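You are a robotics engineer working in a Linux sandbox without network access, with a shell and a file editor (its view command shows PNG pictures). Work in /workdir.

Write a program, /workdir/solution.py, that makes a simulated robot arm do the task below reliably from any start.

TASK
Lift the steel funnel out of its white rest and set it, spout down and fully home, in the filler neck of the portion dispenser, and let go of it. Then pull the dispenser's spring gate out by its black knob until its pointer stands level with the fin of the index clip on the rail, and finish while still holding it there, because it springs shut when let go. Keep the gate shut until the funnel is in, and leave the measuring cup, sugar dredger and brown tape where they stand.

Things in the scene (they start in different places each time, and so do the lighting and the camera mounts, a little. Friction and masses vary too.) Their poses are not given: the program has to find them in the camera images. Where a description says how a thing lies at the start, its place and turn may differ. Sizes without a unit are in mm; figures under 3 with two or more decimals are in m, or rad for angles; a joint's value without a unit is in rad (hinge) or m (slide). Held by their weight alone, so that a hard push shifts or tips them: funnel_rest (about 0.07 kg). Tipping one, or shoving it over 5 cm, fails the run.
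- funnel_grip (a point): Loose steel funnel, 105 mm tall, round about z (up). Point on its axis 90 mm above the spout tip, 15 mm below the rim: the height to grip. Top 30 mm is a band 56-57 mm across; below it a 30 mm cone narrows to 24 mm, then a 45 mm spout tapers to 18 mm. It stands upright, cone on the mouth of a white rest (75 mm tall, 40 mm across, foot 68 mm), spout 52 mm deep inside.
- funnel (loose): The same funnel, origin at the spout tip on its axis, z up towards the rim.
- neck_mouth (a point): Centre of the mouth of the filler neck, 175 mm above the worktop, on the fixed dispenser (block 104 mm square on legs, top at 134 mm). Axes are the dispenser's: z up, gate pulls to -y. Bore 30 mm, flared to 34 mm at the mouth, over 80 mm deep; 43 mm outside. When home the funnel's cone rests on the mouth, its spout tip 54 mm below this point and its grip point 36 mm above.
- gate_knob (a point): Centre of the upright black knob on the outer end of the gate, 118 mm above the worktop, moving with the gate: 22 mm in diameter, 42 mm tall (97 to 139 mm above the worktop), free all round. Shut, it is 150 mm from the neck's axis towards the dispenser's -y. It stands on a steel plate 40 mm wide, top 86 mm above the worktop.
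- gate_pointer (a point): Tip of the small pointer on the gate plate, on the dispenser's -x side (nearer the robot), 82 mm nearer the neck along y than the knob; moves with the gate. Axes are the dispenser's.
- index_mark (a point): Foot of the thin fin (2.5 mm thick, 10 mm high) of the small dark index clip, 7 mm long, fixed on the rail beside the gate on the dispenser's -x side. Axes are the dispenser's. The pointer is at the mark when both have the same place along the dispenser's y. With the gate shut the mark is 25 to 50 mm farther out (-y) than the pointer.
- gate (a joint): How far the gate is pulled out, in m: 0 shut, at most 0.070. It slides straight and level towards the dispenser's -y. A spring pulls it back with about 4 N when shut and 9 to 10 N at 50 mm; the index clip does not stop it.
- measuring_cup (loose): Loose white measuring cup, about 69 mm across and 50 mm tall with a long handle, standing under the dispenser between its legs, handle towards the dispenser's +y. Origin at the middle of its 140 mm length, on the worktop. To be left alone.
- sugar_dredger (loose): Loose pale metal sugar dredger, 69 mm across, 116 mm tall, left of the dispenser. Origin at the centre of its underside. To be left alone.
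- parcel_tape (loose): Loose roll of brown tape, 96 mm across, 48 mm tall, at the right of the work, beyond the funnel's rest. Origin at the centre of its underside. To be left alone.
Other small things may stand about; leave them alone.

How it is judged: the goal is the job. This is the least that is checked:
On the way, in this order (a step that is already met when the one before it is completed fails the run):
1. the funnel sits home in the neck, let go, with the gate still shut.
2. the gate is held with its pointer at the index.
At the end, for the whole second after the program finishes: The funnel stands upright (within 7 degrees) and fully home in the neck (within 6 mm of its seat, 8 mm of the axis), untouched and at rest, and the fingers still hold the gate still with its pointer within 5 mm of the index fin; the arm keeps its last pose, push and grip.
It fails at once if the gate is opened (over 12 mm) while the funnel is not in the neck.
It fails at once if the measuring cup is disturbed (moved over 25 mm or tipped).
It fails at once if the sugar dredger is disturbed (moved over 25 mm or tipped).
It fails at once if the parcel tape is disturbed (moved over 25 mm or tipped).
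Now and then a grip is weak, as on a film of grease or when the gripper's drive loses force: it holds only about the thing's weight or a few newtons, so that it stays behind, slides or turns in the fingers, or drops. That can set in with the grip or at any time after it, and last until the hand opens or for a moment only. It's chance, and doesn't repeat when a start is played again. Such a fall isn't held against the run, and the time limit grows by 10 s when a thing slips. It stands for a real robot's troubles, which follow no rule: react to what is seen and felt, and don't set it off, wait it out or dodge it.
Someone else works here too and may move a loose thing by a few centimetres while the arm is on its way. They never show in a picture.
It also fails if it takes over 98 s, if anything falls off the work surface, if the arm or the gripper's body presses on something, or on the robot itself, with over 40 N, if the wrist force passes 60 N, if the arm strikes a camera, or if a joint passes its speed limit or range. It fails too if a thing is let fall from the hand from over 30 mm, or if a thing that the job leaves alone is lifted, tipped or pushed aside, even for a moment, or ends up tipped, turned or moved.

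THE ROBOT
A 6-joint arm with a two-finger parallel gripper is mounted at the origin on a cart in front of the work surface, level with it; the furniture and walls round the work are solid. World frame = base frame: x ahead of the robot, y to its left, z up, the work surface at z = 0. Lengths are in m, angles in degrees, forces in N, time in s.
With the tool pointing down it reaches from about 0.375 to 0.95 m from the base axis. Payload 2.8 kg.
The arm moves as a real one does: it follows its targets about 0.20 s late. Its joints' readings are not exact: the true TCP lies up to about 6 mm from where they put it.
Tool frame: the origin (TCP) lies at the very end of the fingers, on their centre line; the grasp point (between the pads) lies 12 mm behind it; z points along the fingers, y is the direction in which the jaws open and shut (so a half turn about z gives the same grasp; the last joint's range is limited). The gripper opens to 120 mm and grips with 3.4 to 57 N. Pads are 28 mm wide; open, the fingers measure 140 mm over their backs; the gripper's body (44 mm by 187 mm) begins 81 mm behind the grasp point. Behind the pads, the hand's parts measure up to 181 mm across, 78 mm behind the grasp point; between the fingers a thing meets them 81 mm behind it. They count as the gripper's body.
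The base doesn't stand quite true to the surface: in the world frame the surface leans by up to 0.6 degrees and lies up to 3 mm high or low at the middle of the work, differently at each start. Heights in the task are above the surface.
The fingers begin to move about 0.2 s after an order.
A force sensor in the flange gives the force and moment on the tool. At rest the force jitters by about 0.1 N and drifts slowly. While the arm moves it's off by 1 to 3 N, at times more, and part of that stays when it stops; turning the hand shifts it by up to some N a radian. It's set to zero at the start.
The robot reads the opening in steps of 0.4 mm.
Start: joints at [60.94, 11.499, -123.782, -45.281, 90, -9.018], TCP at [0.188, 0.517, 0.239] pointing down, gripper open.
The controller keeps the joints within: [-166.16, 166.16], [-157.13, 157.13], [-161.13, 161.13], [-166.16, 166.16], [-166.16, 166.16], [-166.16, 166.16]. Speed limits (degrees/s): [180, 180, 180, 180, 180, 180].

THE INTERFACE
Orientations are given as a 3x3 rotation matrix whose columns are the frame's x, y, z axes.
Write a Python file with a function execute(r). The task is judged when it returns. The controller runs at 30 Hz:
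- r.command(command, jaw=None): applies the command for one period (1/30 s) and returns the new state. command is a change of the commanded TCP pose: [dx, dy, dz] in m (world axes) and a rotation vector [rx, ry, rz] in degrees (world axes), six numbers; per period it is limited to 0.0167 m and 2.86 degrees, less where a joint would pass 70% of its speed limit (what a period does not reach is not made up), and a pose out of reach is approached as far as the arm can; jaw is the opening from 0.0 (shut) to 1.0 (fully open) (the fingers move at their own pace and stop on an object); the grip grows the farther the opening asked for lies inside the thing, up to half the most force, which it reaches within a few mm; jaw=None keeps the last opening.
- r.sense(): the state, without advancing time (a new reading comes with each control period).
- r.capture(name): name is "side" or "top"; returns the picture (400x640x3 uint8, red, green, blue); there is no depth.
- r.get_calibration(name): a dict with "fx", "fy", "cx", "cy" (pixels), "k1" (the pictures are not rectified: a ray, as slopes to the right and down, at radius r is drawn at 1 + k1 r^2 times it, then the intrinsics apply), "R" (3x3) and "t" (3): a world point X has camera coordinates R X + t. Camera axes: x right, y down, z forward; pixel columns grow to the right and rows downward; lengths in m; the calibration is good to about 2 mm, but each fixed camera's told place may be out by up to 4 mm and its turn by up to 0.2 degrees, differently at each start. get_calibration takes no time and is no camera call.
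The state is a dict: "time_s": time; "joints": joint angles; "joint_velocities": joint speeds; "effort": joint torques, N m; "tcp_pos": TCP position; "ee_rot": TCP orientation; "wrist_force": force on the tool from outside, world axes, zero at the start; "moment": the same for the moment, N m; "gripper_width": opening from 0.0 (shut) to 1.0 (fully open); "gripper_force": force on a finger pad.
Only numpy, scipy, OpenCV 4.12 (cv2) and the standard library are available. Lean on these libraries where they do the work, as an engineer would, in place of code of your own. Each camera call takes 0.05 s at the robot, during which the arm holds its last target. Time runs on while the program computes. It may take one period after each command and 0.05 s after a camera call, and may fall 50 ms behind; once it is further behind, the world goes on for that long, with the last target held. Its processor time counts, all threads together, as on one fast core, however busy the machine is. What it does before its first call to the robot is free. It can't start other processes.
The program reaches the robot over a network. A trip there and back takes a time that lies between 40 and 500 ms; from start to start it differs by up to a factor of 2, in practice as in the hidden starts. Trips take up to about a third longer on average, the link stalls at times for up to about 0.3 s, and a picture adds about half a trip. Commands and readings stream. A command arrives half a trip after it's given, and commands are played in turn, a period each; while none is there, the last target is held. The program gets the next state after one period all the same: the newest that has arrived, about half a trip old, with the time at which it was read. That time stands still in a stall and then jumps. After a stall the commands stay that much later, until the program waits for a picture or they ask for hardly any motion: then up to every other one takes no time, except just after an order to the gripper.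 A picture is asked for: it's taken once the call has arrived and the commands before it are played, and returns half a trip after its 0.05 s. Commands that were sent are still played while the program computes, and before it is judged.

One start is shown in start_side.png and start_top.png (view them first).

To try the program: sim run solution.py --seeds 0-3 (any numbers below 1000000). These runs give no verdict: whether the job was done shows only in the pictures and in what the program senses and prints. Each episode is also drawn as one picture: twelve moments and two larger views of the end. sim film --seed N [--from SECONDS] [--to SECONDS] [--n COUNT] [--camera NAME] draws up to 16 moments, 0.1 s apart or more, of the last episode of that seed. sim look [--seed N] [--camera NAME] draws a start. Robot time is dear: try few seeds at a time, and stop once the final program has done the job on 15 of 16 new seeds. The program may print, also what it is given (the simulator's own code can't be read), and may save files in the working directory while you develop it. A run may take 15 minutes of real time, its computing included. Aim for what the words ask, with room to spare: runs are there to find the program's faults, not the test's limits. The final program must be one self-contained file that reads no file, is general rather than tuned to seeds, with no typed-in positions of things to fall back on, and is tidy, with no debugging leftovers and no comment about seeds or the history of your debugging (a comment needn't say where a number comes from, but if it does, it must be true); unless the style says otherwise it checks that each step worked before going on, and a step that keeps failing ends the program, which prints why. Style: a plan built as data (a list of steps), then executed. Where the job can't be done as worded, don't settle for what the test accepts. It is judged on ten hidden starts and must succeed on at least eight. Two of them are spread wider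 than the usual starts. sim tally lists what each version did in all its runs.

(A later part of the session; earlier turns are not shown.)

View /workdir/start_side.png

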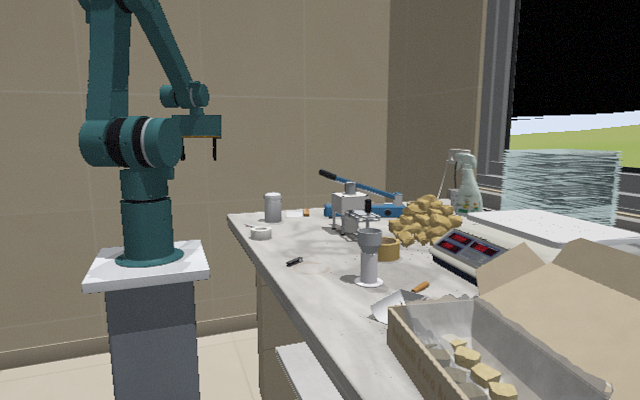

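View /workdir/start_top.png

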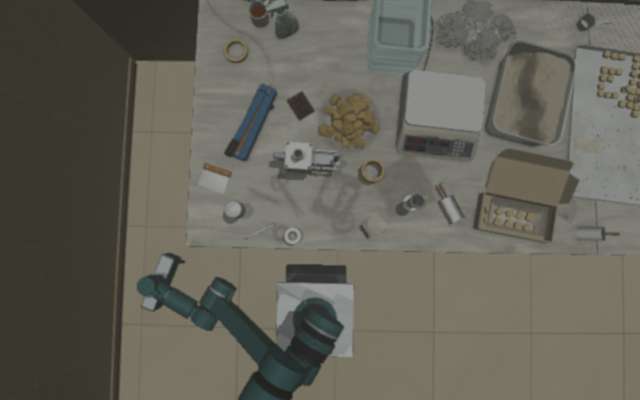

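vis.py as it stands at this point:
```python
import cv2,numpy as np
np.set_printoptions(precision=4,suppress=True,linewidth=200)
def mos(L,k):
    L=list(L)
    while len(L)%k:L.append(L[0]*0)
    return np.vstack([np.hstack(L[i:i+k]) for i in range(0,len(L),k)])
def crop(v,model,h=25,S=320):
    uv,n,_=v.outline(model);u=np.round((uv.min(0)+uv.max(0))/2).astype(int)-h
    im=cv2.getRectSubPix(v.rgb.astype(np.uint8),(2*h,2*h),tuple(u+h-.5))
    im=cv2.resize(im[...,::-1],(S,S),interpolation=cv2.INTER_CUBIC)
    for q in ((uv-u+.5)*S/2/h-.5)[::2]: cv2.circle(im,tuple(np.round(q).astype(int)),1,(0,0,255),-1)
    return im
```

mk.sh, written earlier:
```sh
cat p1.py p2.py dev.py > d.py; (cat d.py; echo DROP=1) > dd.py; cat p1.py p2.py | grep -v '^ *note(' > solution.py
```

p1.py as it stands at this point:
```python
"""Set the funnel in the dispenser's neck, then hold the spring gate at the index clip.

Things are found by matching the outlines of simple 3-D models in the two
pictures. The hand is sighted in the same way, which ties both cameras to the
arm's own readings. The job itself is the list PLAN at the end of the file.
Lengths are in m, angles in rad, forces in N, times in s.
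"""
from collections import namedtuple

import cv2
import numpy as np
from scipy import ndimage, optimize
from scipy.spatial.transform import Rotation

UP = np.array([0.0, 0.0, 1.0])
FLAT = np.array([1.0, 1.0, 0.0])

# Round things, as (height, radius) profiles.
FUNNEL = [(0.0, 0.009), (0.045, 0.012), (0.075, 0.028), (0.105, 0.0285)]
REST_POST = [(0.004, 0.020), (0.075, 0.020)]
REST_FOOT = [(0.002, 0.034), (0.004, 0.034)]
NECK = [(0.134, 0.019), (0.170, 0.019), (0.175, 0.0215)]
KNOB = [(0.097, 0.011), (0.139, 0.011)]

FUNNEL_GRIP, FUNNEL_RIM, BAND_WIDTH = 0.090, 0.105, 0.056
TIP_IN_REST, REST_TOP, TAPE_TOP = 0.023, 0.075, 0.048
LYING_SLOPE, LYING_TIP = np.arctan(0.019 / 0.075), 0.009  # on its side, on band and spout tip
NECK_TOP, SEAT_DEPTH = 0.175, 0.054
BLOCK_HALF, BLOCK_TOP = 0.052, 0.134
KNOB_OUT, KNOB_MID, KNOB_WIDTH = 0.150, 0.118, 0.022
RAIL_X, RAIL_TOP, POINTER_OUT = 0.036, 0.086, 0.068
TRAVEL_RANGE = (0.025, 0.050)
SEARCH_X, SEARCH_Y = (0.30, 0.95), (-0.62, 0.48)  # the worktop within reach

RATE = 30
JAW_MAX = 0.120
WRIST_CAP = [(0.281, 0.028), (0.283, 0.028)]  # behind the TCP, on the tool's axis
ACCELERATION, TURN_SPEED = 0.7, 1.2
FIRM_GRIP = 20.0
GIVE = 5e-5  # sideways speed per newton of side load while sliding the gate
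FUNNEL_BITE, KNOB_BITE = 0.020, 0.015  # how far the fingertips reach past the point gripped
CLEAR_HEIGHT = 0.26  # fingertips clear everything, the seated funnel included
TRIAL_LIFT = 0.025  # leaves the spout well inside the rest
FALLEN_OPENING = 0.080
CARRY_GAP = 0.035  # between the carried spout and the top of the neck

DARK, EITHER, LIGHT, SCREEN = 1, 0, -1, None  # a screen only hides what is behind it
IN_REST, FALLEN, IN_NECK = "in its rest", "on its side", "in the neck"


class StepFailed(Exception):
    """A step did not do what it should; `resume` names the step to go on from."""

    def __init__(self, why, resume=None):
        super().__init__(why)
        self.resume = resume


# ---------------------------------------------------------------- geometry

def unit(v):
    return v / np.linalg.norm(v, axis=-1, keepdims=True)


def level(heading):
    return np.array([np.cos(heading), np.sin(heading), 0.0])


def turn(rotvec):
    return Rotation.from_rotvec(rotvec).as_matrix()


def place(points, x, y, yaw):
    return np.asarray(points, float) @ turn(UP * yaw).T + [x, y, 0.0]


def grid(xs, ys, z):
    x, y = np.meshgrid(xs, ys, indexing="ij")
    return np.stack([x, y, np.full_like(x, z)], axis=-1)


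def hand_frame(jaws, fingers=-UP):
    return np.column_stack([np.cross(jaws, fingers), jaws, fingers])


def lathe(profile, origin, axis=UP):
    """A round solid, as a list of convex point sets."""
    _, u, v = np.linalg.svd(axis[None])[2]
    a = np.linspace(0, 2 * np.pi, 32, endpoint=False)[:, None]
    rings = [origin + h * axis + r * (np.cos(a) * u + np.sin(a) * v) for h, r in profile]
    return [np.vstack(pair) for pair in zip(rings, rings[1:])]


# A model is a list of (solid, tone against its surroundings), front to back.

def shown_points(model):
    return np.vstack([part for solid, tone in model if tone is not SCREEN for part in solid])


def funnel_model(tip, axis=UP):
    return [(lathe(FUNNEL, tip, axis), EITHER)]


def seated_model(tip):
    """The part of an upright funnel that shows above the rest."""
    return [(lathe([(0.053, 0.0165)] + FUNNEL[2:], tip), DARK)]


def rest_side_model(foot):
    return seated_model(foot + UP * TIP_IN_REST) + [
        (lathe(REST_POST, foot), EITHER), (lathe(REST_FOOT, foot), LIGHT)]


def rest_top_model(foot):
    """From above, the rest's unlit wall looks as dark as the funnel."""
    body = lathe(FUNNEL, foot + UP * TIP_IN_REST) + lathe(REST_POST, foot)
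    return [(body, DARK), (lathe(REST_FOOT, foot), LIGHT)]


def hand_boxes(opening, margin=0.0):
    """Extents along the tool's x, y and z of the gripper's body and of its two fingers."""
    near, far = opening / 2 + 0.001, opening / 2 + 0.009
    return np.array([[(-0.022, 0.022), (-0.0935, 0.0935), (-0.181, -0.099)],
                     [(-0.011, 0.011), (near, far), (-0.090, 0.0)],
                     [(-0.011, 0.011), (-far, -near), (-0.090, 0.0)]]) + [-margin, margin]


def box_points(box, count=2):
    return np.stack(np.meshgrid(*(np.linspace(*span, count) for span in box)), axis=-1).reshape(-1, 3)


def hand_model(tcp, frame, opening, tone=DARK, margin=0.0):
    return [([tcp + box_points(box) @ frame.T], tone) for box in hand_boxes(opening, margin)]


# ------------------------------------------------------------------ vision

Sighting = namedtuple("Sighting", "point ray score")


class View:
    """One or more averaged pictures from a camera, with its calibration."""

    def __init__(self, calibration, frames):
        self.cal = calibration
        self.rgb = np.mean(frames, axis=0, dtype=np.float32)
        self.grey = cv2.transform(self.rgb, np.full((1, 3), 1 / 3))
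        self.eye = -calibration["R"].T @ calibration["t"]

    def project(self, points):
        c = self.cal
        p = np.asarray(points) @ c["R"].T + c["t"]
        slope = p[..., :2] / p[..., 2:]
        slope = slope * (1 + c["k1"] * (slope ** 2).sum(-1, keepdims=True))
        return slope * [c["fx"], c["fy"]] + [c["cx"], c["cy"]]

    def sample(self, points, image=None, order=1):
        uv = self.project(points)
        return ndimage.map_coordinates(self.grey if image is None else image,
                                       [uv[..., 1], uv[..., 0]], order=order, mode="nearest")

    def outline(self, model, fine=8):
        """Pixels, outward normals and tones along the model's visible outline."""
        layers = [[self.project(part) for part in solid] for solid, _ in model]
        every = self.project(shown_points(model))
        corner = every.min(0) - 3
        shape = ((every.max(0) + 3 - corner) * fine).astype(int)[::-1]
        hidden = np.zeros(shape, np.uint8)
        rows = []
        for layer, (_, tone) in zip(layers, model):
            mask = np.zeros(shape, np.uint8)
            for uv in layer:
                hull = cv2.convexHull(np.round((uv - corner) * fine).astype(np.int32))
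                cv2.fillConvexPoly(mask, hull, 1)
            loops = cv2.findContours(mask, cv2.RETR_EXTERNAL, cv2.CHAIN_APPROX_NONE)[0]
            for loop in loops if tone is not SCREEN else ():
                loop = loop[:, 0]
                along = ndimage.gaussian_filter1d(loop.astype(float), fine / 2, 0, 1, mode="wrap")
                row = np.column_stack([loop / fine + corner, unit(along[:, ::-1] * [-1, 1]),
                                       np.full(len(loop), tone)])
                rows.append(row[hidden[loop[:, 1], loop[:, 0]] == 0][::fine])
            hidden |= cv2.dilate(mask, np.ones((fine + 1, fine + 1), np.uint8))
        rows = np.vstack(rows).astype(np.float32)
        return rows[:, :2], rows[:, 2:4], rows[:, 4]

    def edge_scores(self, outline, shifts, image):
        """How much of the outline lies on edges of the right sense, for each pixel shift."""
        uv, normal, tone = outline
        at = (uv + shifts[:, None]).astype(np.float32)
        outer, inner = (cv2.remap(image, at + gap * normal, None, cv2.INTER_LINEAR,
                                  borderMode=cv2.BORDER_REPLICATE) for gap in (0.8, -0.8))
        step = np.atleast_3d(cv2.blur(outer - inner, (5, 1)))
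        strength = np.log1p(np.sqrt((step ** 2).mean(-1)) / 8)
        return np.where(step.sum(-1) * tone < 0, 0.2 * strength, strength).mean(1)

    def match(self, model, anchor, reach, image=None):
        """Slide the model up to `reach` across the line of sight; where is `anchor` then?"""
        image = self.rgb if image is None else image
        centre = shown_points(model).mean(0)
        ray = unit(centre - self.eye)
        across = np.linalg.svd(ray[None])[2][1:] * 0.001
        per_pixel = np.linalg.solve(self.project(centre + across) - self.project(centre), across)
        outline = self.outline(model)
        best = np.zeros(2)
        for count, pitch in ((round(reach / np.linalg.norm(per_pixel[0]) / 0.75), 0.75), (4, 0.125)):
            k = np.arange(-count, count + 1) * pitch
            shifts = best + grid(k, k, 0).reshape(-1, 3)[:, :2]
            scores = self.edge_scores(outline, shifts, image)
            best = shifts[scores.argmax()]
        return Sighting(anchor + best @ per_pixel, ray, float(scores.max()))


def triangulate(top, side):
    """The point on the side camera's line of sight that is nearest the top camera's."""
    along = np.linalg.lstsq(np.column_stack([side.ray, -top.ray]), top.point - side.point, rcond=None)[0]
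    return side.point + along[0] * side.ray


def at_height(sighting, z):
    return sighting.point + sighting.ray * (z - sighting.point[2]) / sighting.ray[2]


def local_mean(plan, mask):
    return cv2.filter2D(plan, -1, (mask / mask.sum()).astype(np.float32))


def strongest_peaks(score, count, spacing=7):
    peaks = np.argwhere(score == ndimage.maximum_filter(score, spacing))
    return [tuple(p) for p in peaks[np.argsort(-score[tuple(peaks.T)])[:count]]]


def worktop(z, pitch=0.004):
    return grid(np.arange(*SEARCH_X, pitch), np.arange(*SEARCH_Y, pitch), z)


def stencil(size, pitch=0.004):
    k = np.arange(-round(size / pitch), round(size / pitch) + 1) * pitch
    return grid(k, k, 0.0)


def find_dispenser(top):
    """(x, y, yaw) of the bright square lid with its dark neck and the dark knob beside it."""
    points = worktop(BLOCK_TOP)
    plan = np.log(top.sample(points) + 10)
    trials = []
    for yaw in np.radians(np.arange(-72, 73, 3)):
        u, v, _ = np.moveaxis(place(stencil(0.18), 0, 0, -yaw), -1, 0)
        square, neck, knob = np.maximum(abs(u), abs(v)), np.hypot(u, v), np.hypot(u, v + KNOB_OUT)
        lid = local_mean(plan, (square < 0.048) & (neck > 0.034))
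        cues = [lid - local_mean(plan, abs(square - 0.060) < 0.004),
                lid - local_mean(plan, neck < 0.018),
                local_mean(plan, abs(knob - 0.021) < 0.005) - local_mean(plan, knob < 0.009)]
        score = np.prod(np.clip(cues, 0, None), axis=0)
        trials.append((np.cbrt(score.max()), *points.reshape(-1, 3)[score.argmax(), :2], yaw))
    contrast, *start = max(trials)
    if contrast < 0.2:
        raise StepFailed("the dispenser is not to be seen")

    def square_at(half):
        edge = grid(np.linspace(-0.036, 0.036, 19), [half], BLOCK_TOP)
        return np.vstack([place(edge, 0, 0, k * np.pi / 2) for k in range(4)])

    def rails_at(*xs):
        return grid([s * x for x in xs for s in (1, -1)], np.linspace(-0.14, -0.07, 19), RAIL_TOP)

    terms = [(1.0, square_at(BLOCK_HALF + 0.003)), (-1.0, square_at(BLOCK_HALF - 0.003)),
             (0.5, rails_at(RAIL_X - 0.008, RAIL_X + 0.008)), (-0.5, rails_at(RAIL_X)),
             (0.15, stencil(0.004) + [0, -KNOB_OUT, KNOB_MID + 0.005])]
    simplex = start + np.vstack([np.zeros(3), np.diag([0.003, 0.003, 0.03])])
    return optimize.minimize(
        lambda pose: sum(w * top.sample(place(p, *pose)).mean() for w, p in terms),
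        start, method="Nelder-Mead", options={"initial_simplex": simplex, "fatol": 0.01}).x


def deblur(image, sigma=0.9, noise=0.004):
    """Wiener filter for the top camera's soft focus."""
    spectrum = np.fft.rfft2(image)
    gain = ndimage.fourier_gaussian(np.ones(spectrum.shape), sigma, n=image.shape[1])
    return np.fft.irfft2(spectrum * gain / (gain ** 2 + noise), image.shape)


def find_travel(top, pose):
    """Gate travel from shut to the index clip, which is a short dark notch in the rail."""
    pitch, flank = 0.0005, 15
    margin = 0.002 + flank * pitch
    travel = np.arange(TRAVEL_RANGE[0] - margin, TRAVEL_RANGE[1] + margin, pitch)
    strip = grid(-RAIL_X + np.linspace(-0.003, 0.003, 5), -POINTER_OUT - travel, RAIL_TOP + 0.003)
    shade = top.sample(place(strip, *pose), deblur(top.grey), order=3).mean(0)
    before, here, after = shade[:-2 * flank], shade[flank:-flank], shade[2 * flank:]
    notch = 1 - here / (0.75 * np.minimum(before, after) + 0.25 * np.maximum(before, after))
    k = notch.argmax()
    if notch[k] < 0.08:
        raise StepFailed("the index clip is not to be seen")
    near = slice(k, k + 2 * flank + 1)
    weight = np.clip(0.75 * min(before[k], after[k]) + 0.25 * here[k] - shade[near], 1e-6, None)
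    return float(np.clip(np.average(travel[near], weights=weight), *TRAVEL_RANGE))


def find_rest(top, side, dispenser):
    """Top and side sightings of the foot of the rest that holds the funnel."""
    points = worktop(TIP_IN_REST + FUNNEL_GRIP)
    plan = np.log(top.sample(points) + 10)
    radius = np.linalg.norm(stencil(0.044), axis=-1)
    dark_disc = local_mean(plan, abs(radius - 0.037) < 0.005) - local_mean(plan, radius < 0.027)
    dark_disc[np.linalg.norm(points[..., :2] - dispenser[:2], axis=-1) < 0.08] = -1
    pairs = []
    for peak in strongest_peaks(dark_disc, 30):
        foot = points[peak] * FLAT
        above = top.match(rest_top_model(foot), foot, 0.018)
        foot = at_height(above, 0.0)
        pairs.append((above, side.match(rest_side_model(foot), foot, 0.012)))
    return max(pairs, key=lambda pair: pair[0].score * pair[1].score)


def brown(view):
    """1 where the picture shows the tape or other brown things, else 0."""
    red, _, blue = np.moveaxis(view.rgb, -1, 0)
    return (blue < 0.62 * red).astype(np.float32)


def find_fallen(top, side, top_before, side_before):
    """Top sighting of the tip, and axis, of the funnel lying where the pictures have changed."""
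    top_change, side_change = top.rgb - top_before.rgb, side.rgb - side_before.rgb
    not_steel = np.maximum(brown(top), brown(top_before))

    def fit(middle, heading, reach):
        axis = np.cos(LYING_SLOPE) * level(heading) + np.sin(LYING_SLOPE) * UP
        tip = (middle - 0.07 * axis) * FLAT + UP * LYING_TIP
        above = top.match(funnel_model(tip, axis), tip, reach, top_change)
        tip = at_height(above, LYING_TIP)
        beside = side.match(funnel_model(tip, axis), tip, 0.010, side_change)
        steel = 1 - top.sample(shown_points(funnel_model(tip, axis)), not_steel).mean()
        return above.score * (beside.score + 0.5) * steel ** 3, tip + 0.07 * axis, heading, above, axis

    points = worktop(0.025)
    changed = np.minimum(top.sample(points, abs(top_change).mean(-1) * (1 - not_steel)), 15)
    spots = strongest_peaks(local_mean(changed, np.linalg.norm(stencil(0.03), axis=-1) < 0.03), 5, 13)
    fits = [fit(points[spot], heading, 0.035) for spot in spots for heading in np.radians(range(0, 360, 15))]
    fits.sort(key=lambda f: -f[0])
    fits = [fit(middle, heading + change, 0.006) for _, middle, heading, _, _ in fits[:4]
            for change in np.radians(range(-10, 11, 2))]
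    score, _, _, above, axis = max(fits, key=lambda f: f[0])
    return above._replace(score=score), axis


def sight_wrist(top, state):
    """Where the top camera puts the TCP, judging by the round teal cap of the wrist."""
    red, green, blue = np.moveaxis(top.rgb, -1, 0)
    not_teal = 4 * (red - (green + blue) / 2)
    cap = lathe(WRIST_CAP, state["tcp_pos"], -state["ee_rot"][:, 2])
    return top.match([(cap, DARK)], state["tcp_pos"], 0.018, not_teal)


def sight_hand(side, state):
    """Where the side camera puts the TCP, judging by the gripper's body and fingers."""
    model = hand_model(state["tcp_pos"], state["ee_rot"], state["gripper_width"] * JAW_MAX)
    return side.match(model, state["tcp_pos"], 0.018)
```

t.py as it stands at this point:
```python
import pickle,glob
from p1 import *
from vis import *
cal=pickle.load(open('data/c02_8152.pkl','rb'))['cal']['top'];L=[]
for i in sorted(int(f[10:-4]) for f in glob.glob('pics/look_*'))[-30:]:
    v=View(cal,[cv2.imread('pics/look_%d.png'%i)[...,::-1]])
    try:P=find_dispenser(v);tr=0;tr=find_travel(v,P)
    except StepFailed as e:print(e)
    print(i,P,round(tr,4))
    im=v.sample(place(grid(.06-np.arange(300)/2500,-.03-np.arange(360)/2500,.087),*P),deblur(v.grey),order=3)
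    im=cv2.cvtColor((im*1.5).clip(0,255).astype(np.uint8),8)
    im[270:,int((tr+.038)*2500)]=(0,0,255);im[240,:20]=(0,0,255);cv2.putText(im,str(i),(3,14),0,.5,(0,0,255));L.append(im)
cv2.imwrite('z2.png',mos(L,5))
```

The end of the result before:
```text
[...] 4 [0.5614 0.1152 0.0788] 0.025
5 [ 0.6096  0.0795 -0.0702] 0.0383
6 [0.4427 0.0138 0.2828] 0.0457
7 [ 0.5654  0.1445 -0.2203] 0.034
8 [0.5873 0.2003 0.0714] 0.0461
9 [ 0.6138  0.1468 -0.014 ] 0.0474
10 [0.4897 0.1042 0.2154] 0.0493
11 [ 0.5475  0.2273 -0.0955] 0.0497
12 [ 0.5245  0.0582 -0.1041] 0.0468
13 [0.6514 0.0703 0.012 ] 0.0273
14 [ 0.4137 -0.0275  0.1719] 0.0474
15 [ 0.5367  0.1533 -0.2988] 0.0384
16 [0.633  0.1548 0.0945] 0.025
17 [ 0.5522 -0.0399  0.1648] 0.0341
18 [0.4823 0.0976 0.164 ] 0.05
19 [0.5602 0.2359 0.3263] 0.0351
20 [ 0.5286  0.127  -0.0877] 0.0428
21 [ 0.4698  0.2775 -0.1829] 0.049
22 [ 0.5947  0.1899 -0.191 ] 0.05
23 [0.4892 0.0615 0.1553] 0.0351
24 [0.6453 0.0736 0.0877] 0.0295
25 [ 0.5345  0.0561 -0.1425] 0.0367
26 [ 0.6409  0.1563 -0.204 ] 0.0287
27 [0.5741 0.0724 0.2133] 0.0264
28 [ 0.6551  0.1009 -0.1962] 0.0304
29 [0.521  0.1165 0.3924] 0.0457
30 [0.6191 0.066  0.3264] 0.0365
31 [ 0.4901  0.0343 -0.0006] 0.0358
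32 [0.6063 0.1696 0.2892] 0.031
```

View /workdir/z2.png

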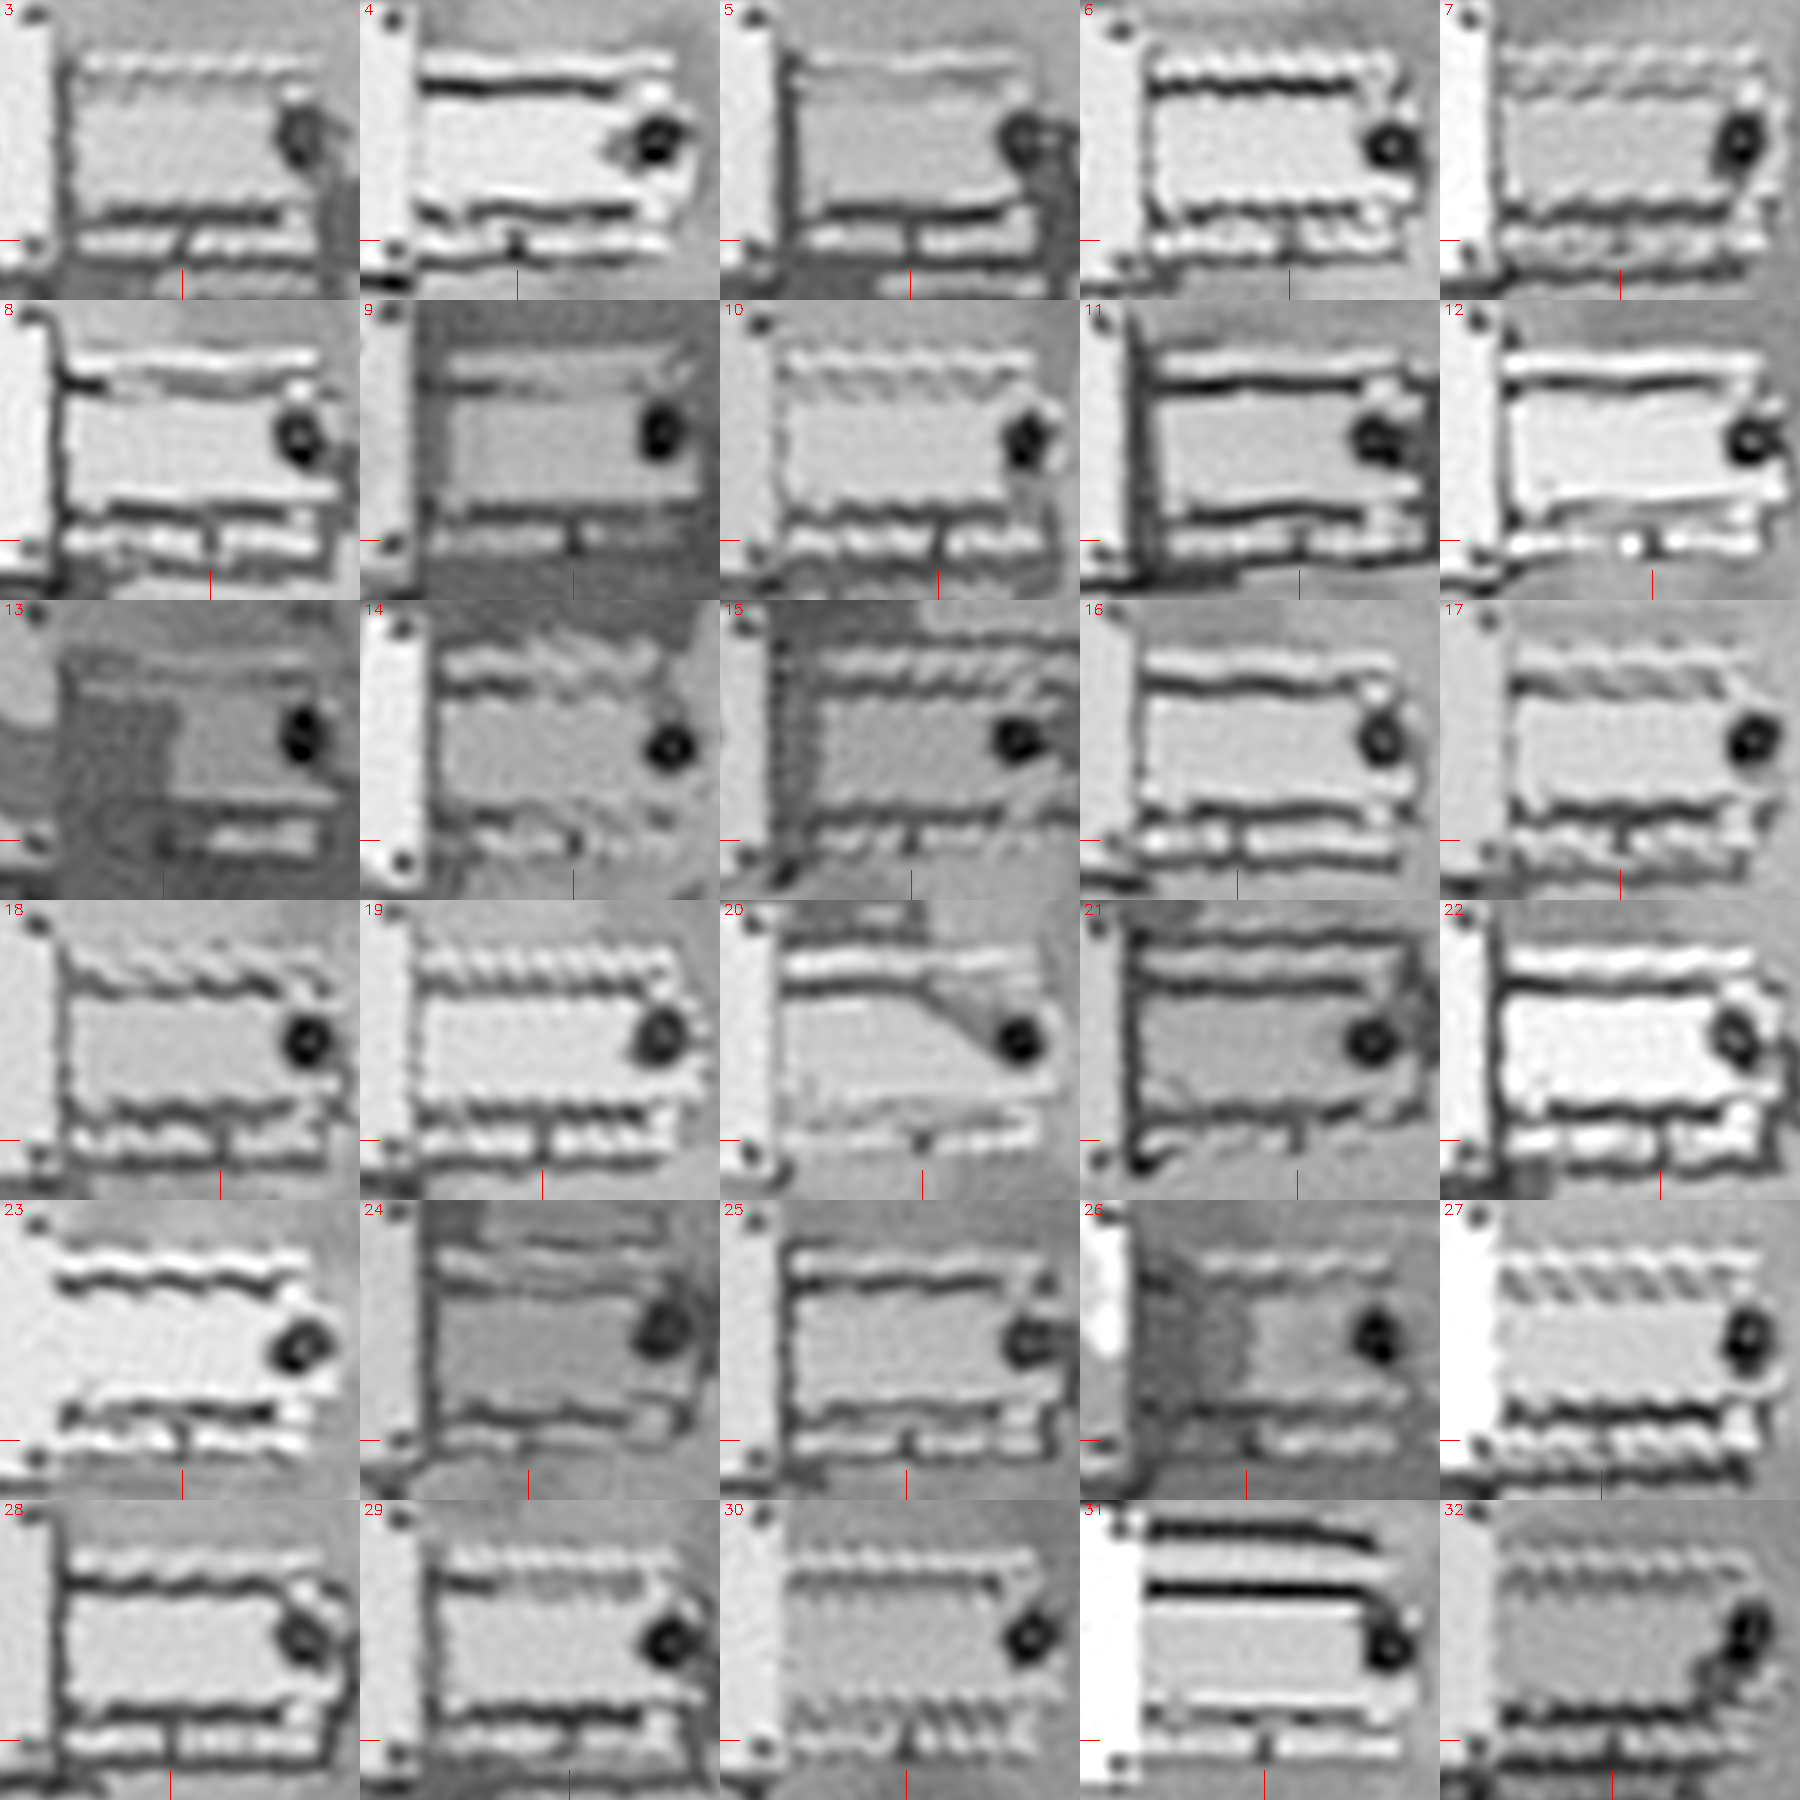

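```bash
cd /workdir; cat > t2.py <<'E'
import pickle,glob,p1
src=open('p1.py').read().replace("    if contrast < 0.2:","    C.append(contrast)\n    if contrast < 0.2:");C=[];exec(src)
from vis import *
np.set_printoptions(precision=2)
cal=pickle.load(open('data/c02_8152.pkl','rb'))['cal']['top']
V=[View(cal,[cv2.imread('pics/look_%d.png'%i)[...,::-1]]) for i in range(3,33)]
for f in sorted(glob.glob('data/c*')):
    d=pickle.load(open(f,'rb'));V.append(View(d['cal']['top'],d['top']))
P=[find_dispenser(v) for v in V];T=[find_travel(v,p) for v,p in zip(V,P)];print(np.sort(C)[:5])
for noise in(.002,.004,.02):
 for xs in((-.003,.003),(-.0045,.0045),(-.0015,.0015),(-.0015,.0045),(-.0045,.0015)):
  for fl in(12,15,19):
    m=[];b=[]
    for v,p,t in zip(V,P,T):
        mg=.002+fl*.0005;tr=np.arange(.025-mg,.05+mg,.0005)
        s=v.sample(place(grid(-.036+np.linspace(*xs,5),-.068-tr,.089),*p),deblur(v.grey,noise=noise),order=3).mean(0)
        B,H,A=s[:-2*fl],s[fl:-fl],s[2*fl:];n=1-H/(.75*np.minimum(A,B)+.25*np.maximum(A,B));k=abs(tr[fl:-fl]-t)<.0045
        m.append(n[~k].max()/n[k].max());b.append(n[k].max())
    o=np.argsort(m)[::-1][:4];print(noise,xs,fl,np.array(m)[o],o+3,round(min(b),2))
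L=[]
class S:
    match=lambda s,m,a,r:Sighting(a,UP,1.)
for v,p in zip(V[:30],P):
    a,_=find_rest(v,S(),p);im=crop(v,rest_top_model(a.point),22,240);cv2.putText(im,'%.2f'%a.score,(3,14),0,.5,(0,255,255));L.append(im)
cv2.imwrite('z1.png',mos(L,8))
E
python3 t2.py
```

View /workdir/z1.png

```text
[0.32 0.37 0.41 0.41 0.42]
0.002 (-0.003, 0.003) 12 [0.5  0.36 0.36 0.36] [30 18 21 36] 0.26
0.002 (-0.003, 0.003) 15 [0.42 0.36 0.35 0.35] [30 36 32 21] 0.31
0.002 (-0.003, 0.003) 19 [0.34 0.32 0.29 0.27] [21 12 22 18] 0.34
0.002 (-0.0045, 0.0045) 12 [0.51 0.41 0.38 0.33] [30 13 18 32] 0.25
0.002 (-0.0045, 0.0045) 15 [0.42 0.38 0.37 0.33] [30 13 18 32] 0.3
0.002 (-0.0045, 0.0045) 19 [0.29 0.29 0.28 0.28] [18 38 29 12] 0.34
0.002 (-0.0015, 0.0015) 12 [0.48 0.45 0.39 0.38] [30 21 36 32] 0.26
0.002 (-0.0015, 0.0015) 15 [0.46 0.41 0.39 0.38] [21 30 36 32] 0.31
0.002 (-0.0015, 0.0015) 19 [0.46 0.35 0.31 0.28] [21 12 22 36] 0.34
0.002 (-0.0015, 0.0045) 12 [0.6  0.56 0.52 0.36] [18 32 30 13] 0.24
0.002 (-0.0015, 0.0045) 15 [0.58 0.52 0.43 0.36] [18 32 30 13] 0.29
0.002 (-0.0015, 0.0045) 19 [0.47 0.37 0.33 0.33] [18 38 21 26] 0.29
0.002 (-0.0045, 0.0015) 12 [0.49 0.44 0.42 0.35] [30 36 13 27] 0.27
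0.002 (-0.0045, 0.0015) 15 [0.42 0.4  0.37 0.33] [30 36 13 12] 0.31
0.002 (-0.0045, 0.0015) 19 [0.38 0.36 0.32 0.31] [29 22  3 26] 0.34
0.004 (-0.003, 0.003) 12 [0.47 0.37 0.35 0.35] [30 13 32 18] 0.26
0.004 (-0.003, 0.003) 15 [0.4  0.35 0.35 0.34] [30 32 36 15] 0.31
0.004 (-0.003, 0.003) 19 [0.32 0.32 0.28 0.27] [12 21 22 10] 0.34
0.004 (-0.0045, 0.0045) 12 [0.48 0.42 0.37 0.34] [30 13 18 32] 0.25
0.004 (-0.0045, 0.0045) 15 [0.4  0.38 0.35 0.33] [30 13 18 32] 0.3
0.004 (-0.0045, 0.0045) 19 [0.29 0.29 0.29 0.28] [29 38 18 12] 0.33
0.004 (-0.0015, 0.0015) 12 [0.46 0.38 0.37 0.37] [30 21 36 32] 0.26
0.004 (-0.0015, 0.0015) 15 [0.39 0.39 0.37 0.37] [30 21 32 36] 0.31
0.004 (-0.0015, 0.0015) 19 [0.4  0.35 0.31 0.28] [21 12 22 10] 0.34
0.004 (-0.0015, 0.0045) 12 [0.57 0.54 0.49 0.4 ] [18 32 30 13] 0.24
0.004 (-0.0015, 0.0045) 15 [0.55 0.49 0.41 0.38] [18 32 30 13] 0.29
0.004 (-0.0015, 0.0045) 19 [0.47 0.36 0.33 0.32] [18 38 12 26] 0.29
0.004 (-0.0045, 0.0015) 12 [0.47 0.42 0.41 0.32] [30 36 13 27] 0.26
0.004 (-0.0045, 0.0015) 15 [0.4  0.38 0.36 0.34] [30 36 13 22] 0.31
0.004 (-0.0045, 0.0015) 19 [0.38 0.35 0.33 0.33] [29 22 26  3] 0.34
0.02 (-0.003, 0.003) 12 [0.37 0.34 0.32 0.32] [30 32 13 36] 0.24
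0.02 (-0.003, 0.003) 15 [0.32 0.31 0.3  0.3 ] [32 12 30 15] 0.29
0.02 (-0.003, 0.003) 19 [0.33 0.28 0.28 0.28] [12 29 21 33] 0.32
0.02 (-0.0045, 0.0045) 12 [0.37 0.36 0.33 0.32] [30 13 32 36] 0.24
0.02 (-0.0045, 0.0045) 15 [0.32 0.3  0.3  0.3 ] [13 32 18 30] 0.27
0.02 (-0.0045, 0.0045) 19 [0.33 0.31 0.3  0.28] [29 38 12 18] 0.29
0.02 (-0.0015, 0.0015) 12 [0.36 0.35 0.32 0.3 ] [30 32 36 22] 0.24
0.02 (-0.0015, 0.0015) 15 [0.33 0.32 0.31 0.3 ] [32 12 15 21] 0.29
0.02 (-0.0015, 0.0015) 19 [0.35 0.32 0.28 0.27] [12 21 10 33] 0.32
0.02 (-0.0015, 0.0045) 12 [0.48 0.46 0.38 0.38] [18 32 30 13] 0.23
0.02 (-0.0015, 0.0045) 15 [0.47 0.38 0.34 0.33] [18 32 13 12] 0.26
0.02 (-0.0015, 0.0045) 19 [0.44 0.38 0.37 0.36] [18 38 26 12] 0.28
0.02 (-0.0045, 0.0015) 12 [0.37 0.34 0.31 0.31] [30 36 22 13] 0.24
0.02 (-0.0045, 0.0015) 15 [0.32 0.3  0.3  0.29] [22 36 30 12] 0.29
0.02 (-0.0045, 0.0015) 19 [0.4  0.36 0.35 0.34] [29 26 37  3] 0.32
```

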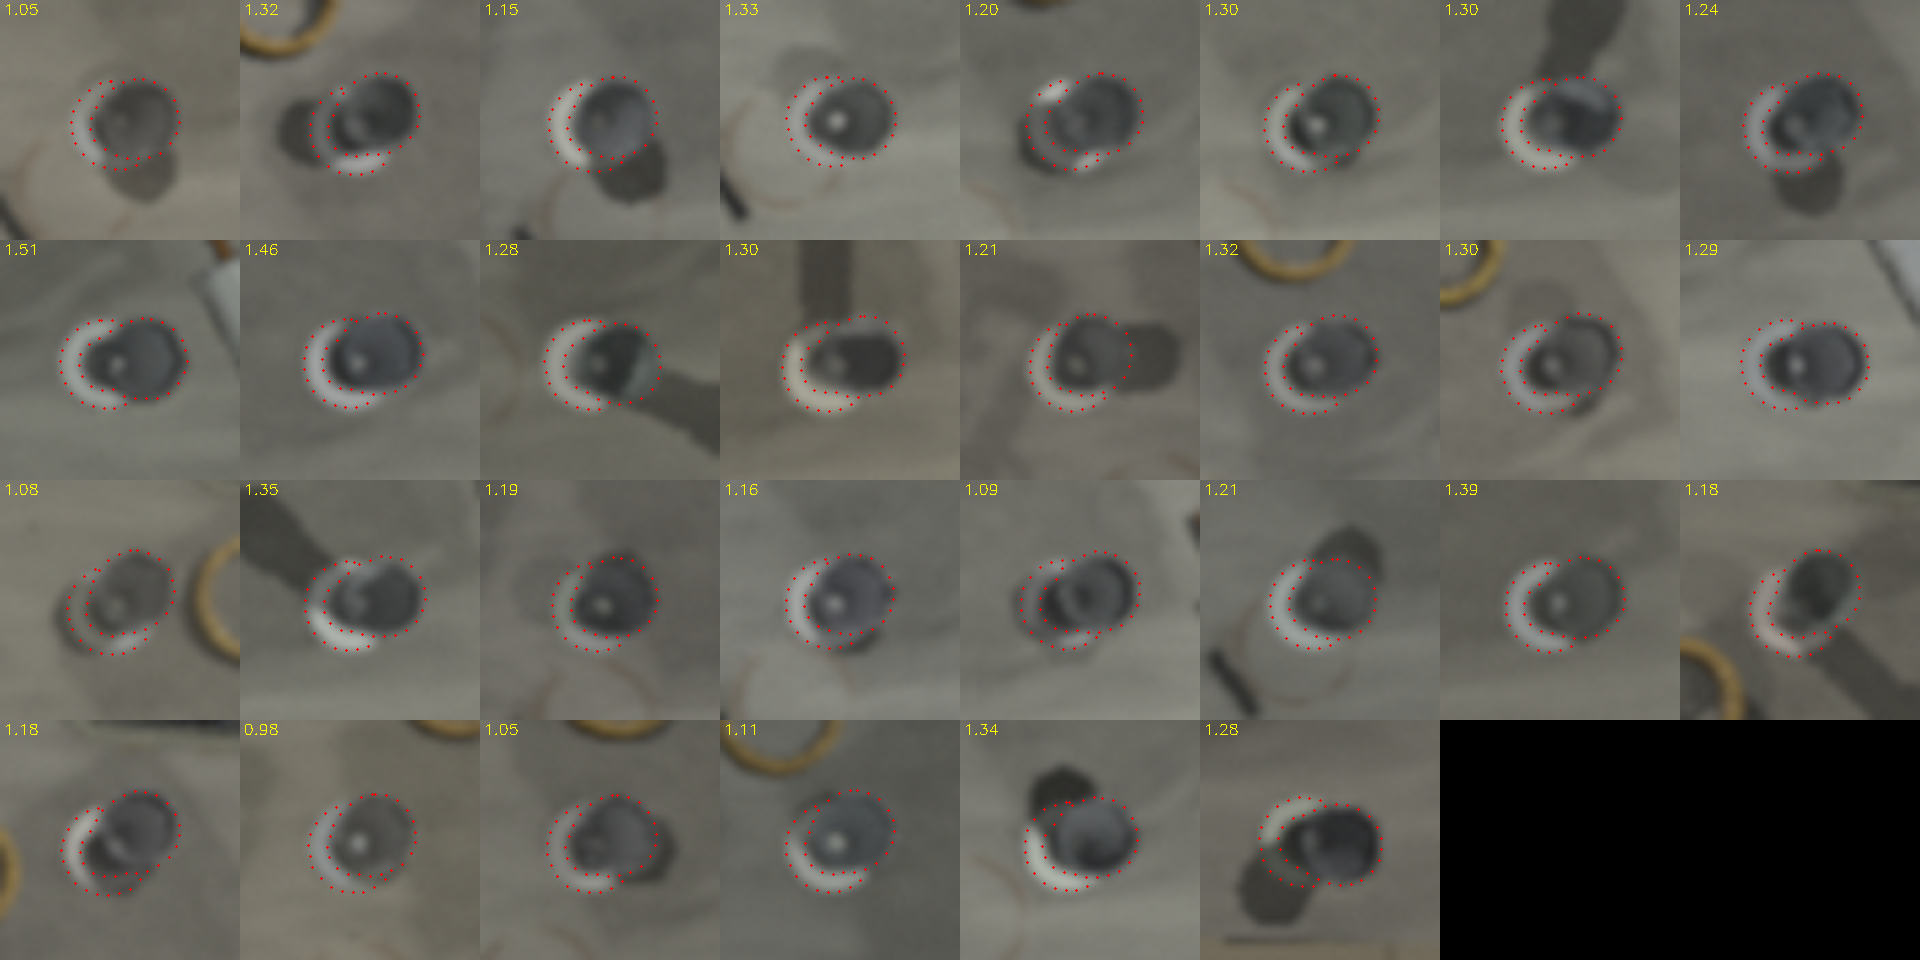

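```bash
cd /workdir; sed -i 's/noise=0.004/noise=0.01/; s/pitch, flank = 0.0005, 15/pitch, flank = 0.0005, 17/; s/if contrast < 0.2:/if contrast < 0.15:/; s/pair\[0\].score \* pair\[1\].score/pair[0].score ** 2 * pair[1].score/' p1.py; sh mk.sh; sim run dd.py --seeds 6; sim run d.py --seeds 109-114
```

```text
seed 6: stopped at 98.01 s: out of time (98.01 s, 4.34 s of it while the program computed)
  peaks (forces smoothed over 0.04 s; joint_speed as a share of its limit): {'wrist_N': 2.44, 'joint_speed': 0.51}
  printed:
    data/r1019894.pkl
    2.9 survey_dispenser [ 0.6427 -0.0051 -0.0362] 0.0333 [-0.0014  0.001   0.0025] 1.5617
    3.9 find_funnel [ 0.5185 -0.3075 -0.0002] 1.0953 1.1736
    8.3 camera_bias [0.003  0.0005 0.0006] [ 0.0026 -0.001   0.0069]
    8.3 locate_neck [ 0.638  -0.0045  0.1708] [-0.0017  0.001   0.0374]
    11.9 camera_bias [ 0.0036 -0.0026  0.0009] [ 0.0039 -0.0011  0.0066]
    11.9 confirm_unmoved [ 0.0008 -0.0007 -0.0009] 1.2359 1.1736
    14.3 confirm_unmoved [ 0.0008 -0.0006 -0.0006] 1.2195 1.1736
    17.6 sight_held [ 0.0002  0.0005 -0.0028] [ 0.0003 -0.0007  1.    ] 1.5341 0.0564 28.4854
    20.1 s, carry_funnel: the funnel has slipped out of the fingers
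    23.7 funnel_is_home [ 0.0114 -0.0061 -0.0048] 0.1402
    23.9 find_funnel [ 0.6838  0.3425 -0.0012] 0.7021 0.7602
    24.6 find_funnel [ 0.4958 -0.3515  0.0099] [0.3315 0.9109 0.2456] 1.6575
    24.9 hover_over_fallen [0.015, np.float64(0.014474982542953558), 0.015, np.float64(0.0016542773027100992), 0.015]
    29.5 camera_bias [ 0.0037 -0.0017  0.0007] [ 0.0031 -0.0014  0.0063]
    38.4 s, grip_funnel: no firm grip (66 mm, 27 N)
    44.6 funnel_is_home [-0.0116  0.0055 -0.0005] 0.1635
    44.7 find_funnel [ 0.6838  0.342  -0.0012] 0.7014 0.7694
    45.5 find_funnel [ 0.5002 -0.3521  0.0087] [0.2181 0.9445 0.2456] 1.6364
    45.9 hover_over_fallen [np.float64(0.013359932166959205), np.float64(0.012853374421654368), np.float64(0.014019652745050255), np.float64(0.0), np.float64(0.014562024431088023)]
    50.6 camera_bias [ 0.0034 -0.0017  0.0007] [ 0.0028 -0.0013  0.0073]
    59.0 s, grip_funnel: no firm grip (63 mm, 25 N)
    65.1 funnel_is_home [ 0.0025 -0.0029 -0.0123] 0.1402
    65.2 find_funnel [ 0.6838  0.3415 -0.0013] 0.7057 0.7656
    65.9 find_funnel [ 0.4963 -0.231   0.009 ] [ 0.1516 -0.9574  0.2456] 1.5787
    66.3 hover_over_fallen [np.float64(0.0054679645931362715), np.float64(0.005157503650959293), np.float64(0.0059267445531179415), np.float64(0.005323107101259401), np.float64(0.006303918266776471)]
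    70.9 camera_bias [ 0.0037 -0.0021  0.0008] [ 0.0029 -0.0013  0.007 ]
    79.4 s, grip_funnel: no firm grip (44 mm, 0 N)
    84.7 funnel_is_home [-0.0099  0.0042 -0.0034] 0.1638
    84.8 find_funnel [ 0.6838  0.342  -0.0012] 0.7047 0.7596
    85.4 find_funnel [ 0.4955 -0.2321  0.009 ] [ 0.2181 -0.9445  0.2456] 1.8087
    85.8 hover_over_fallen [np.float64(0.008631712069148003), np.float64(0.0086228905790987), np.float64(0.009254826733543293), np.float64(0.008556641853971838), np.float64(0.009797198419581061)]
    90.1 camera_bias [ 0.0037 -0.0017  0.0008] [ 0.0032 -0.0015  0.007 ]
seed 6 drawn, picture: /workdir/pics/film_25_6.png
1 run
seed 109: ran (57.53 s, 0.78 s of it while the program computed)
  peaks (forces smoothed over 0.04 s; joint_speed as a share of its limit): {'wrist_N': 16.8, 'joint_speed': 0.43}
  printed:
    data/r14414.pkl
    4.2 survey_dispenser [ 0.5472  0.0541 -0.0654] 0.0467 [0.0012 0.     0.0033] 1.7114
    5.5 find_funnel [ 0.5045 -0.3882  0.0019] 1.428 1.5591
    10.1 camera_bias [-0.0014 -0.0053 -0.0003] [ 0.0025 -0.0008  0.0058]
    10.1 locate_neck [0.5477 0.0599 0.1719] [-0.0009  0.0005  0.0376]
    14.7 camera_bias [-0.0009 -0.0063  0.0018] [ 0.0035 -0.0011  0.0055]
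    14.7 confirm_unmoved [0.0003 0.0001 0.0009] 1.6373 1.5591
    17.6 confirm_unmoved [0.0003 0.     0.0006] 1.588 1.5591
    21.5 sight_held [0.0003 0.0001 0.0011] [-0.0003  0.0001  1.    ] 2.0587 0.0564 28.4833
    26.1 sight_held [ 0.0011 -0.0003  0.0017] [-0.0003 -0.0001  1.    ] 1.271 0.0564 28.4831
    33.3 seat_funnel False 0.008 [-0.0429  0.2047  0.3184]
    35.9 seat_funnel True 0.0019 [-7.56    0.3486  9.0422]
    38.6 funnel_is_home [0.0004 0.0001 0.0025] 1.1953
    39.3 reach_round_knob [-0.0007  0.0003  0.0003] 2.4008
    48.1 feel_shut_stop 0.002 4.1305 -0.0
    54.2 check_hold 0.0005 9.8123 [0.0241 9.8317 6.5633] 0.0213
    Done: the funnel is home and the gate is held 46.7 mm out.
seed 110: ran (51.31 s, 0.72 s of it while the program computed)
  peaks (forces smoothed over 0.04 s; joint_speed as a share of its limit): {'wrist_N': 14.92, 'joint_speed': 0.42}
  printed:
    data/r21096.pkl
    3.2 survey_dispenser [0.6642 0.0676 0.0576] 0.0273 [ 0.0056 -0.0027 -0.0016] 0.9437
    4.2 find_funnel [ 0.4005 -0.349   0.0002] 1.2572 1.3398
    8.8 camera_bias [-0.0049  0.0011 -0.0011] [ 0.0011 -0.0005  0.0035]
    8.8 locate_neck [0.6694 0.0672 0.1697] [0.0004 0.0006 0.0346]
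    13.1 camera_bias [-0.0048 -0.0012  0.0001] [ 0.0042 -0.0012  0.0036]
    13.1 confirm_unmoved [0. 0. 0.] 1.3351 1.3398
    15.6 confirm_unmoved [0. 0. 0.] 1.3322 1.3398
    18.8 sight_held [ 0.0003 -0.0012  0.0004] [ 0.0016 -0.0024  1.    ] 1.5614 0.0561 28.4803
    23.4 sight_held [ 0.0024 -0.0011  0.    ] [-0.0001 -0.0003  1.    ] 1.5033 0.0561 28.48
    30.3 seat_funnel False 0.008 [-0.6708  0.534  -0.4643]
    32.7 seat_funnel True 0.0023 [-9.0721 -0.0083  8.6961]
    35.1 funnel_is_home [0.     0.0001 0.0009] 1.2669
    35.5 reach_round_knob [0.0001 0.0004 0.0024] 2.4895
    43.9 feel_shut_stop 0.0027 3.7444 -0.0
    48.5 check_hold 0.0002 6.8586 [ 0.9636  6.9255 -1.405 ] 0.0213
    Done: the funnel is home and the gate is held 27.3 mm out.
seed 111: ran (49.89 s, 0.71 s of it while the program computed)
  peaks (forces smoothed over 0.04 s; joint_speed as a share of its limit): {'wrist_N': 13.39, 'joint_speed': 0.41}
  printed:
    data/r26089.pkl
    2.8 survey_dispenser [ 0.4363 -0.0147  0.1589] 0.0465 [ 0.0031 -0.0003  0.0047] 1.1032
    3.7 find_funnel [ 0.493  -0.408   0.0001] 1.2964 1.3418
    7.9 camera_bias [ 0.0007 -0.0019  0.    ] [ 0.0044 -0.0011  0.0092]
    7.9 locate_neck [ 0.4353 -0.0128  0.1703] [-0.0002  0.0001  0.0363]
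    11.8 camera_bias [ 0.0002 -0.0029  0.0009] [ 0.0062 -0.0021  0.0089]
    11.8 confirm_unmoved [-0.     -0.0001 -0.0003] 1.4519 1.3418
    14.2 confirm_unmoved [-0.     -0.0001 -0.0003] 1.4797 1.3418
    17.4 sight_held [ 0.0006  0.0009 -0.0005] [ 0.0024 -0.0024  1.    ] 1.3727 0.0564 28.4909
    21.8 sight_held [ 0.0011 -0.0002 -0.0019] [-0.0009  0.0004  1.    ] 1.24 0.0564 28.4904
    28.1 seat_funnel False 0.008 [ 0.0251 -0.0363  0.462 ]
    30.6 seat_funnel True 0.0018 [-7.3526  1.9969  8.2672]
    32.9 funnel_is_home [-0.0004  0.0002  0.0004] 1.0686
    33.2 reach_round_knob [-0.0009  0.0007  0.0017] 2.3566
    41.5 feel_shut_stop 0.0036 3.8742 -0.0
    47.3 check_hold 0.0003 9.7986 [-1.0651  9.7529  3.4558] 0.0213
    Done: the funnel is home and the gate is held 46.5 mm out.
seed 112: ran (48.21 s, 0.73 s of it while the program computed)
  peaks (forces smoothed over 0.04 s; joint_speed as a share of its limit): {'wrist_N': 27.53, 'joint_speed': 0.54}
  printed:
    data/r29985.pkl
    2.5 survey_dispenser [ 0.5631  0.1739 -0.2951] 0.0377 [ 0.0004 -0.0008 -0.0055] 1.6616
    3.4 find_funnel [ 0.5155 -0.183  -0.0002] 1.1971 1.3554
    7.2 camera_bias [0.0019 0.0052 0.0009] [ 0.0025 -0.0008  0.0041]
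    7.2 locate_neck [0.5597 0.1703 0.1658] [-0.0015  0.0016  0.0328]
    10.9 camera_bias [ 0.0037  0.0043 -0.0002] [ 0.0042 -0.0013  0.0047]
    10.9 confirm_unmoved [0. 0. 0.] 1.353 1.3554
    13.2 confirm_unmoved [0. 0. 0.] 1.3578 1.3554
    16.5 sight_held [ 0.0009 -0.0007 -0.0013] [ 0.0024 -0.0011  1.    ] 1.456 0.0549 28.4936
    20.4 sight_held [ 0.     -0.     -0.0004] [ 0.     -0.0003  1.    ] 1.2632 0.0549 28.4932
    26.9 seat_funnel False 0.008 [ 0.1193 -0.2501 -0.2946]
    28.8 seat_funnel True 0.0038 [-5.2443 -3.1613  4.2843]
    31.1 funnel_is_home [ 0.0004 -0.0002 -0.0004] 1.1076
    31.5 reach_round_knob [ 0.002  -0.0005  0.0013] 2.5096
    39.2 feel_shut_stop 0.0006 4.0087 -0.0
    45.7 check_hold 0.0003 8.4946 [4.7022 7.4491 4.5679] 0.0213
    Done: the funnel is home and the gate is held 37.7 mm out.
seed 113: ran (53.64 s, 0.84 s of it while the program computed)
  peaks (forces smoothed over 0.04 s; joint_speed as a share of its limit): {'wrist_N': 13.49, 'joint_speed': 0.43}
  printed:
    data/r16060.pkl
    3.6 survey_dispenser [0.6315 0.1571 0.1301] 0.0259 [-0.0072  0.0032  0.0014] 1.8392
    4.9 find_funnel [ 0.5361 -0.3295  0.001 ] 1.3591 1.8587
    9.4 camera_bias [0.0063 0.0035 0.0015] [-0.0037  0.0017  0.0059]
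    9.4 locate_neck [0.626  0.1536 0.1712] [0.0008 0.     0.0386]
    13.8 camera_bias [0.0061 0.0017 0.0002] [0.001  0.0002 0.0053]
    13.8 confirm_unmoved [ 0.0002 -0.0002 -0.0003] 1.8524 1.8587
    16.4 confirm_unmoved [ 0.0002 -0.0003 -0.0006] 1.8628 1.8587
    20.0 sight_held [-0.0004 -0.0002 -0.0015] [ 0.0014 -0.0013  1.    ] 1.9596 0.0557 28.4818
    24.7 sight_held [-0.0005 -0.      0.0009] [ 0.0002 -0.0001  1.    ] 1.2283 0.0557 28.4814
    31.7 seat_funnel False 0.008 [-0.1501 -0.796   0.3668]
    33.1 seat_funnel True 0.0068 [-4.0348 -4.6097  6.1093]
    33.8 seat_funnel True 0.0053 [-5.3706 -5.7308  7.7061]
    34.4 seat_funnel True 0.0045 [-1.2122 -5.4067  4.2947]
    37.0 funnel_is_home [ 0.0014 -0.0003  0.0023] 1.3334
    37.5 reach_round_knob [-0.0004  0.0001 -0.0004] 2.3978
    45.7 feel_shut_stop 0.0009 3.8055 -0.0
    50.5 check_hold 0.0003 7.8726 [-0.1556  7.9193  0.6178] 0.0213
    Done: the funnel is home and the gate is held 25.9 mm out.
seed 114: ran (47.32 s, 0.68 s of it while the program computed)
  peaks (forces smoothed over 0.04 s; joint_speed as a share of its limit): {'wrist_N': 11.95, 'joint_speed': 0.48}
  printed:
    data/r5069.pkl
    2.5 survey_dispenser [ 0.5525 -0.0392  0.1874] 0.0344 [ 0.007  -0.0027  0.0007] 1.6985
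    3.4 find_funnel [ 0.5385 -0.4008  0.0013] 1.2743 1.4982
    7.7 camera_bias [-0.0045 -0.0023 -0.0006] [ 0.003  -0.001   0.0065]
    7.7 locate_neck [ 0.558  -0.0371  0.1686] [ 0.001  -0.0003  0.0341]
    11.4 camera_bias [-0.0049 -0.0031  0.0003] [ 0.0037 -0.0012  0.0068]
    11.4 confirm_unmoved [ 0.0001 -0.0004 -0.0008] 1.5306 1.4982
    13.7 confirm_unmoved [ 0.0002 -0.0002 -0.0003] 1.6066 1.4982
    16.7 sight_held [ 0.001   0.0007 -0.0007] [ 0.0021 -0.0023  1.    ] 1.8967 0.0549 28.5067
    20.7 sight_held [ 0.0003 -0.0002 -0.0008] [-0.0005  0.0005  1.    ] 1.367 0.0549 28.5061
    27.3 seat_funnel False 0.008 [ 0.3392 -0.0831 -0.108 ]
    29.5 seat_funnel True 0.0027 [-6.4927 -1.1077  5.4889]
    31.8 funnel_is_home [0.0005 0.0001 0.0019] 1.2904
    32.1 reach_round_knob [-0.0011  0.0009  0.0014] 2.2741
    40.0 feel_shut_stop 0.0016 3.5279 -0.0
    44.8 check_hold 0.0002 8.1903 [-1.5321  8.0457  2.5297] 0.0213
    Done: the funnel is home and the gate is held 34.4 mm out.
seed 109 drawn, picture: /workdir/pics/film_31_109.png
seed 110 drawn, picture: /workdir/pics/film_31_110.png
seed 111 drawn, picture: /workdir/pics/film_31_111.png
seed 112 drawn, picture: /workdir/pics/film_31_112.png
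seed 113 drawn, picture: /workdir/pics/film_31_113.png
seed 114 drawn, picture: /workdir/pics/film_31_114.png
6 run
```

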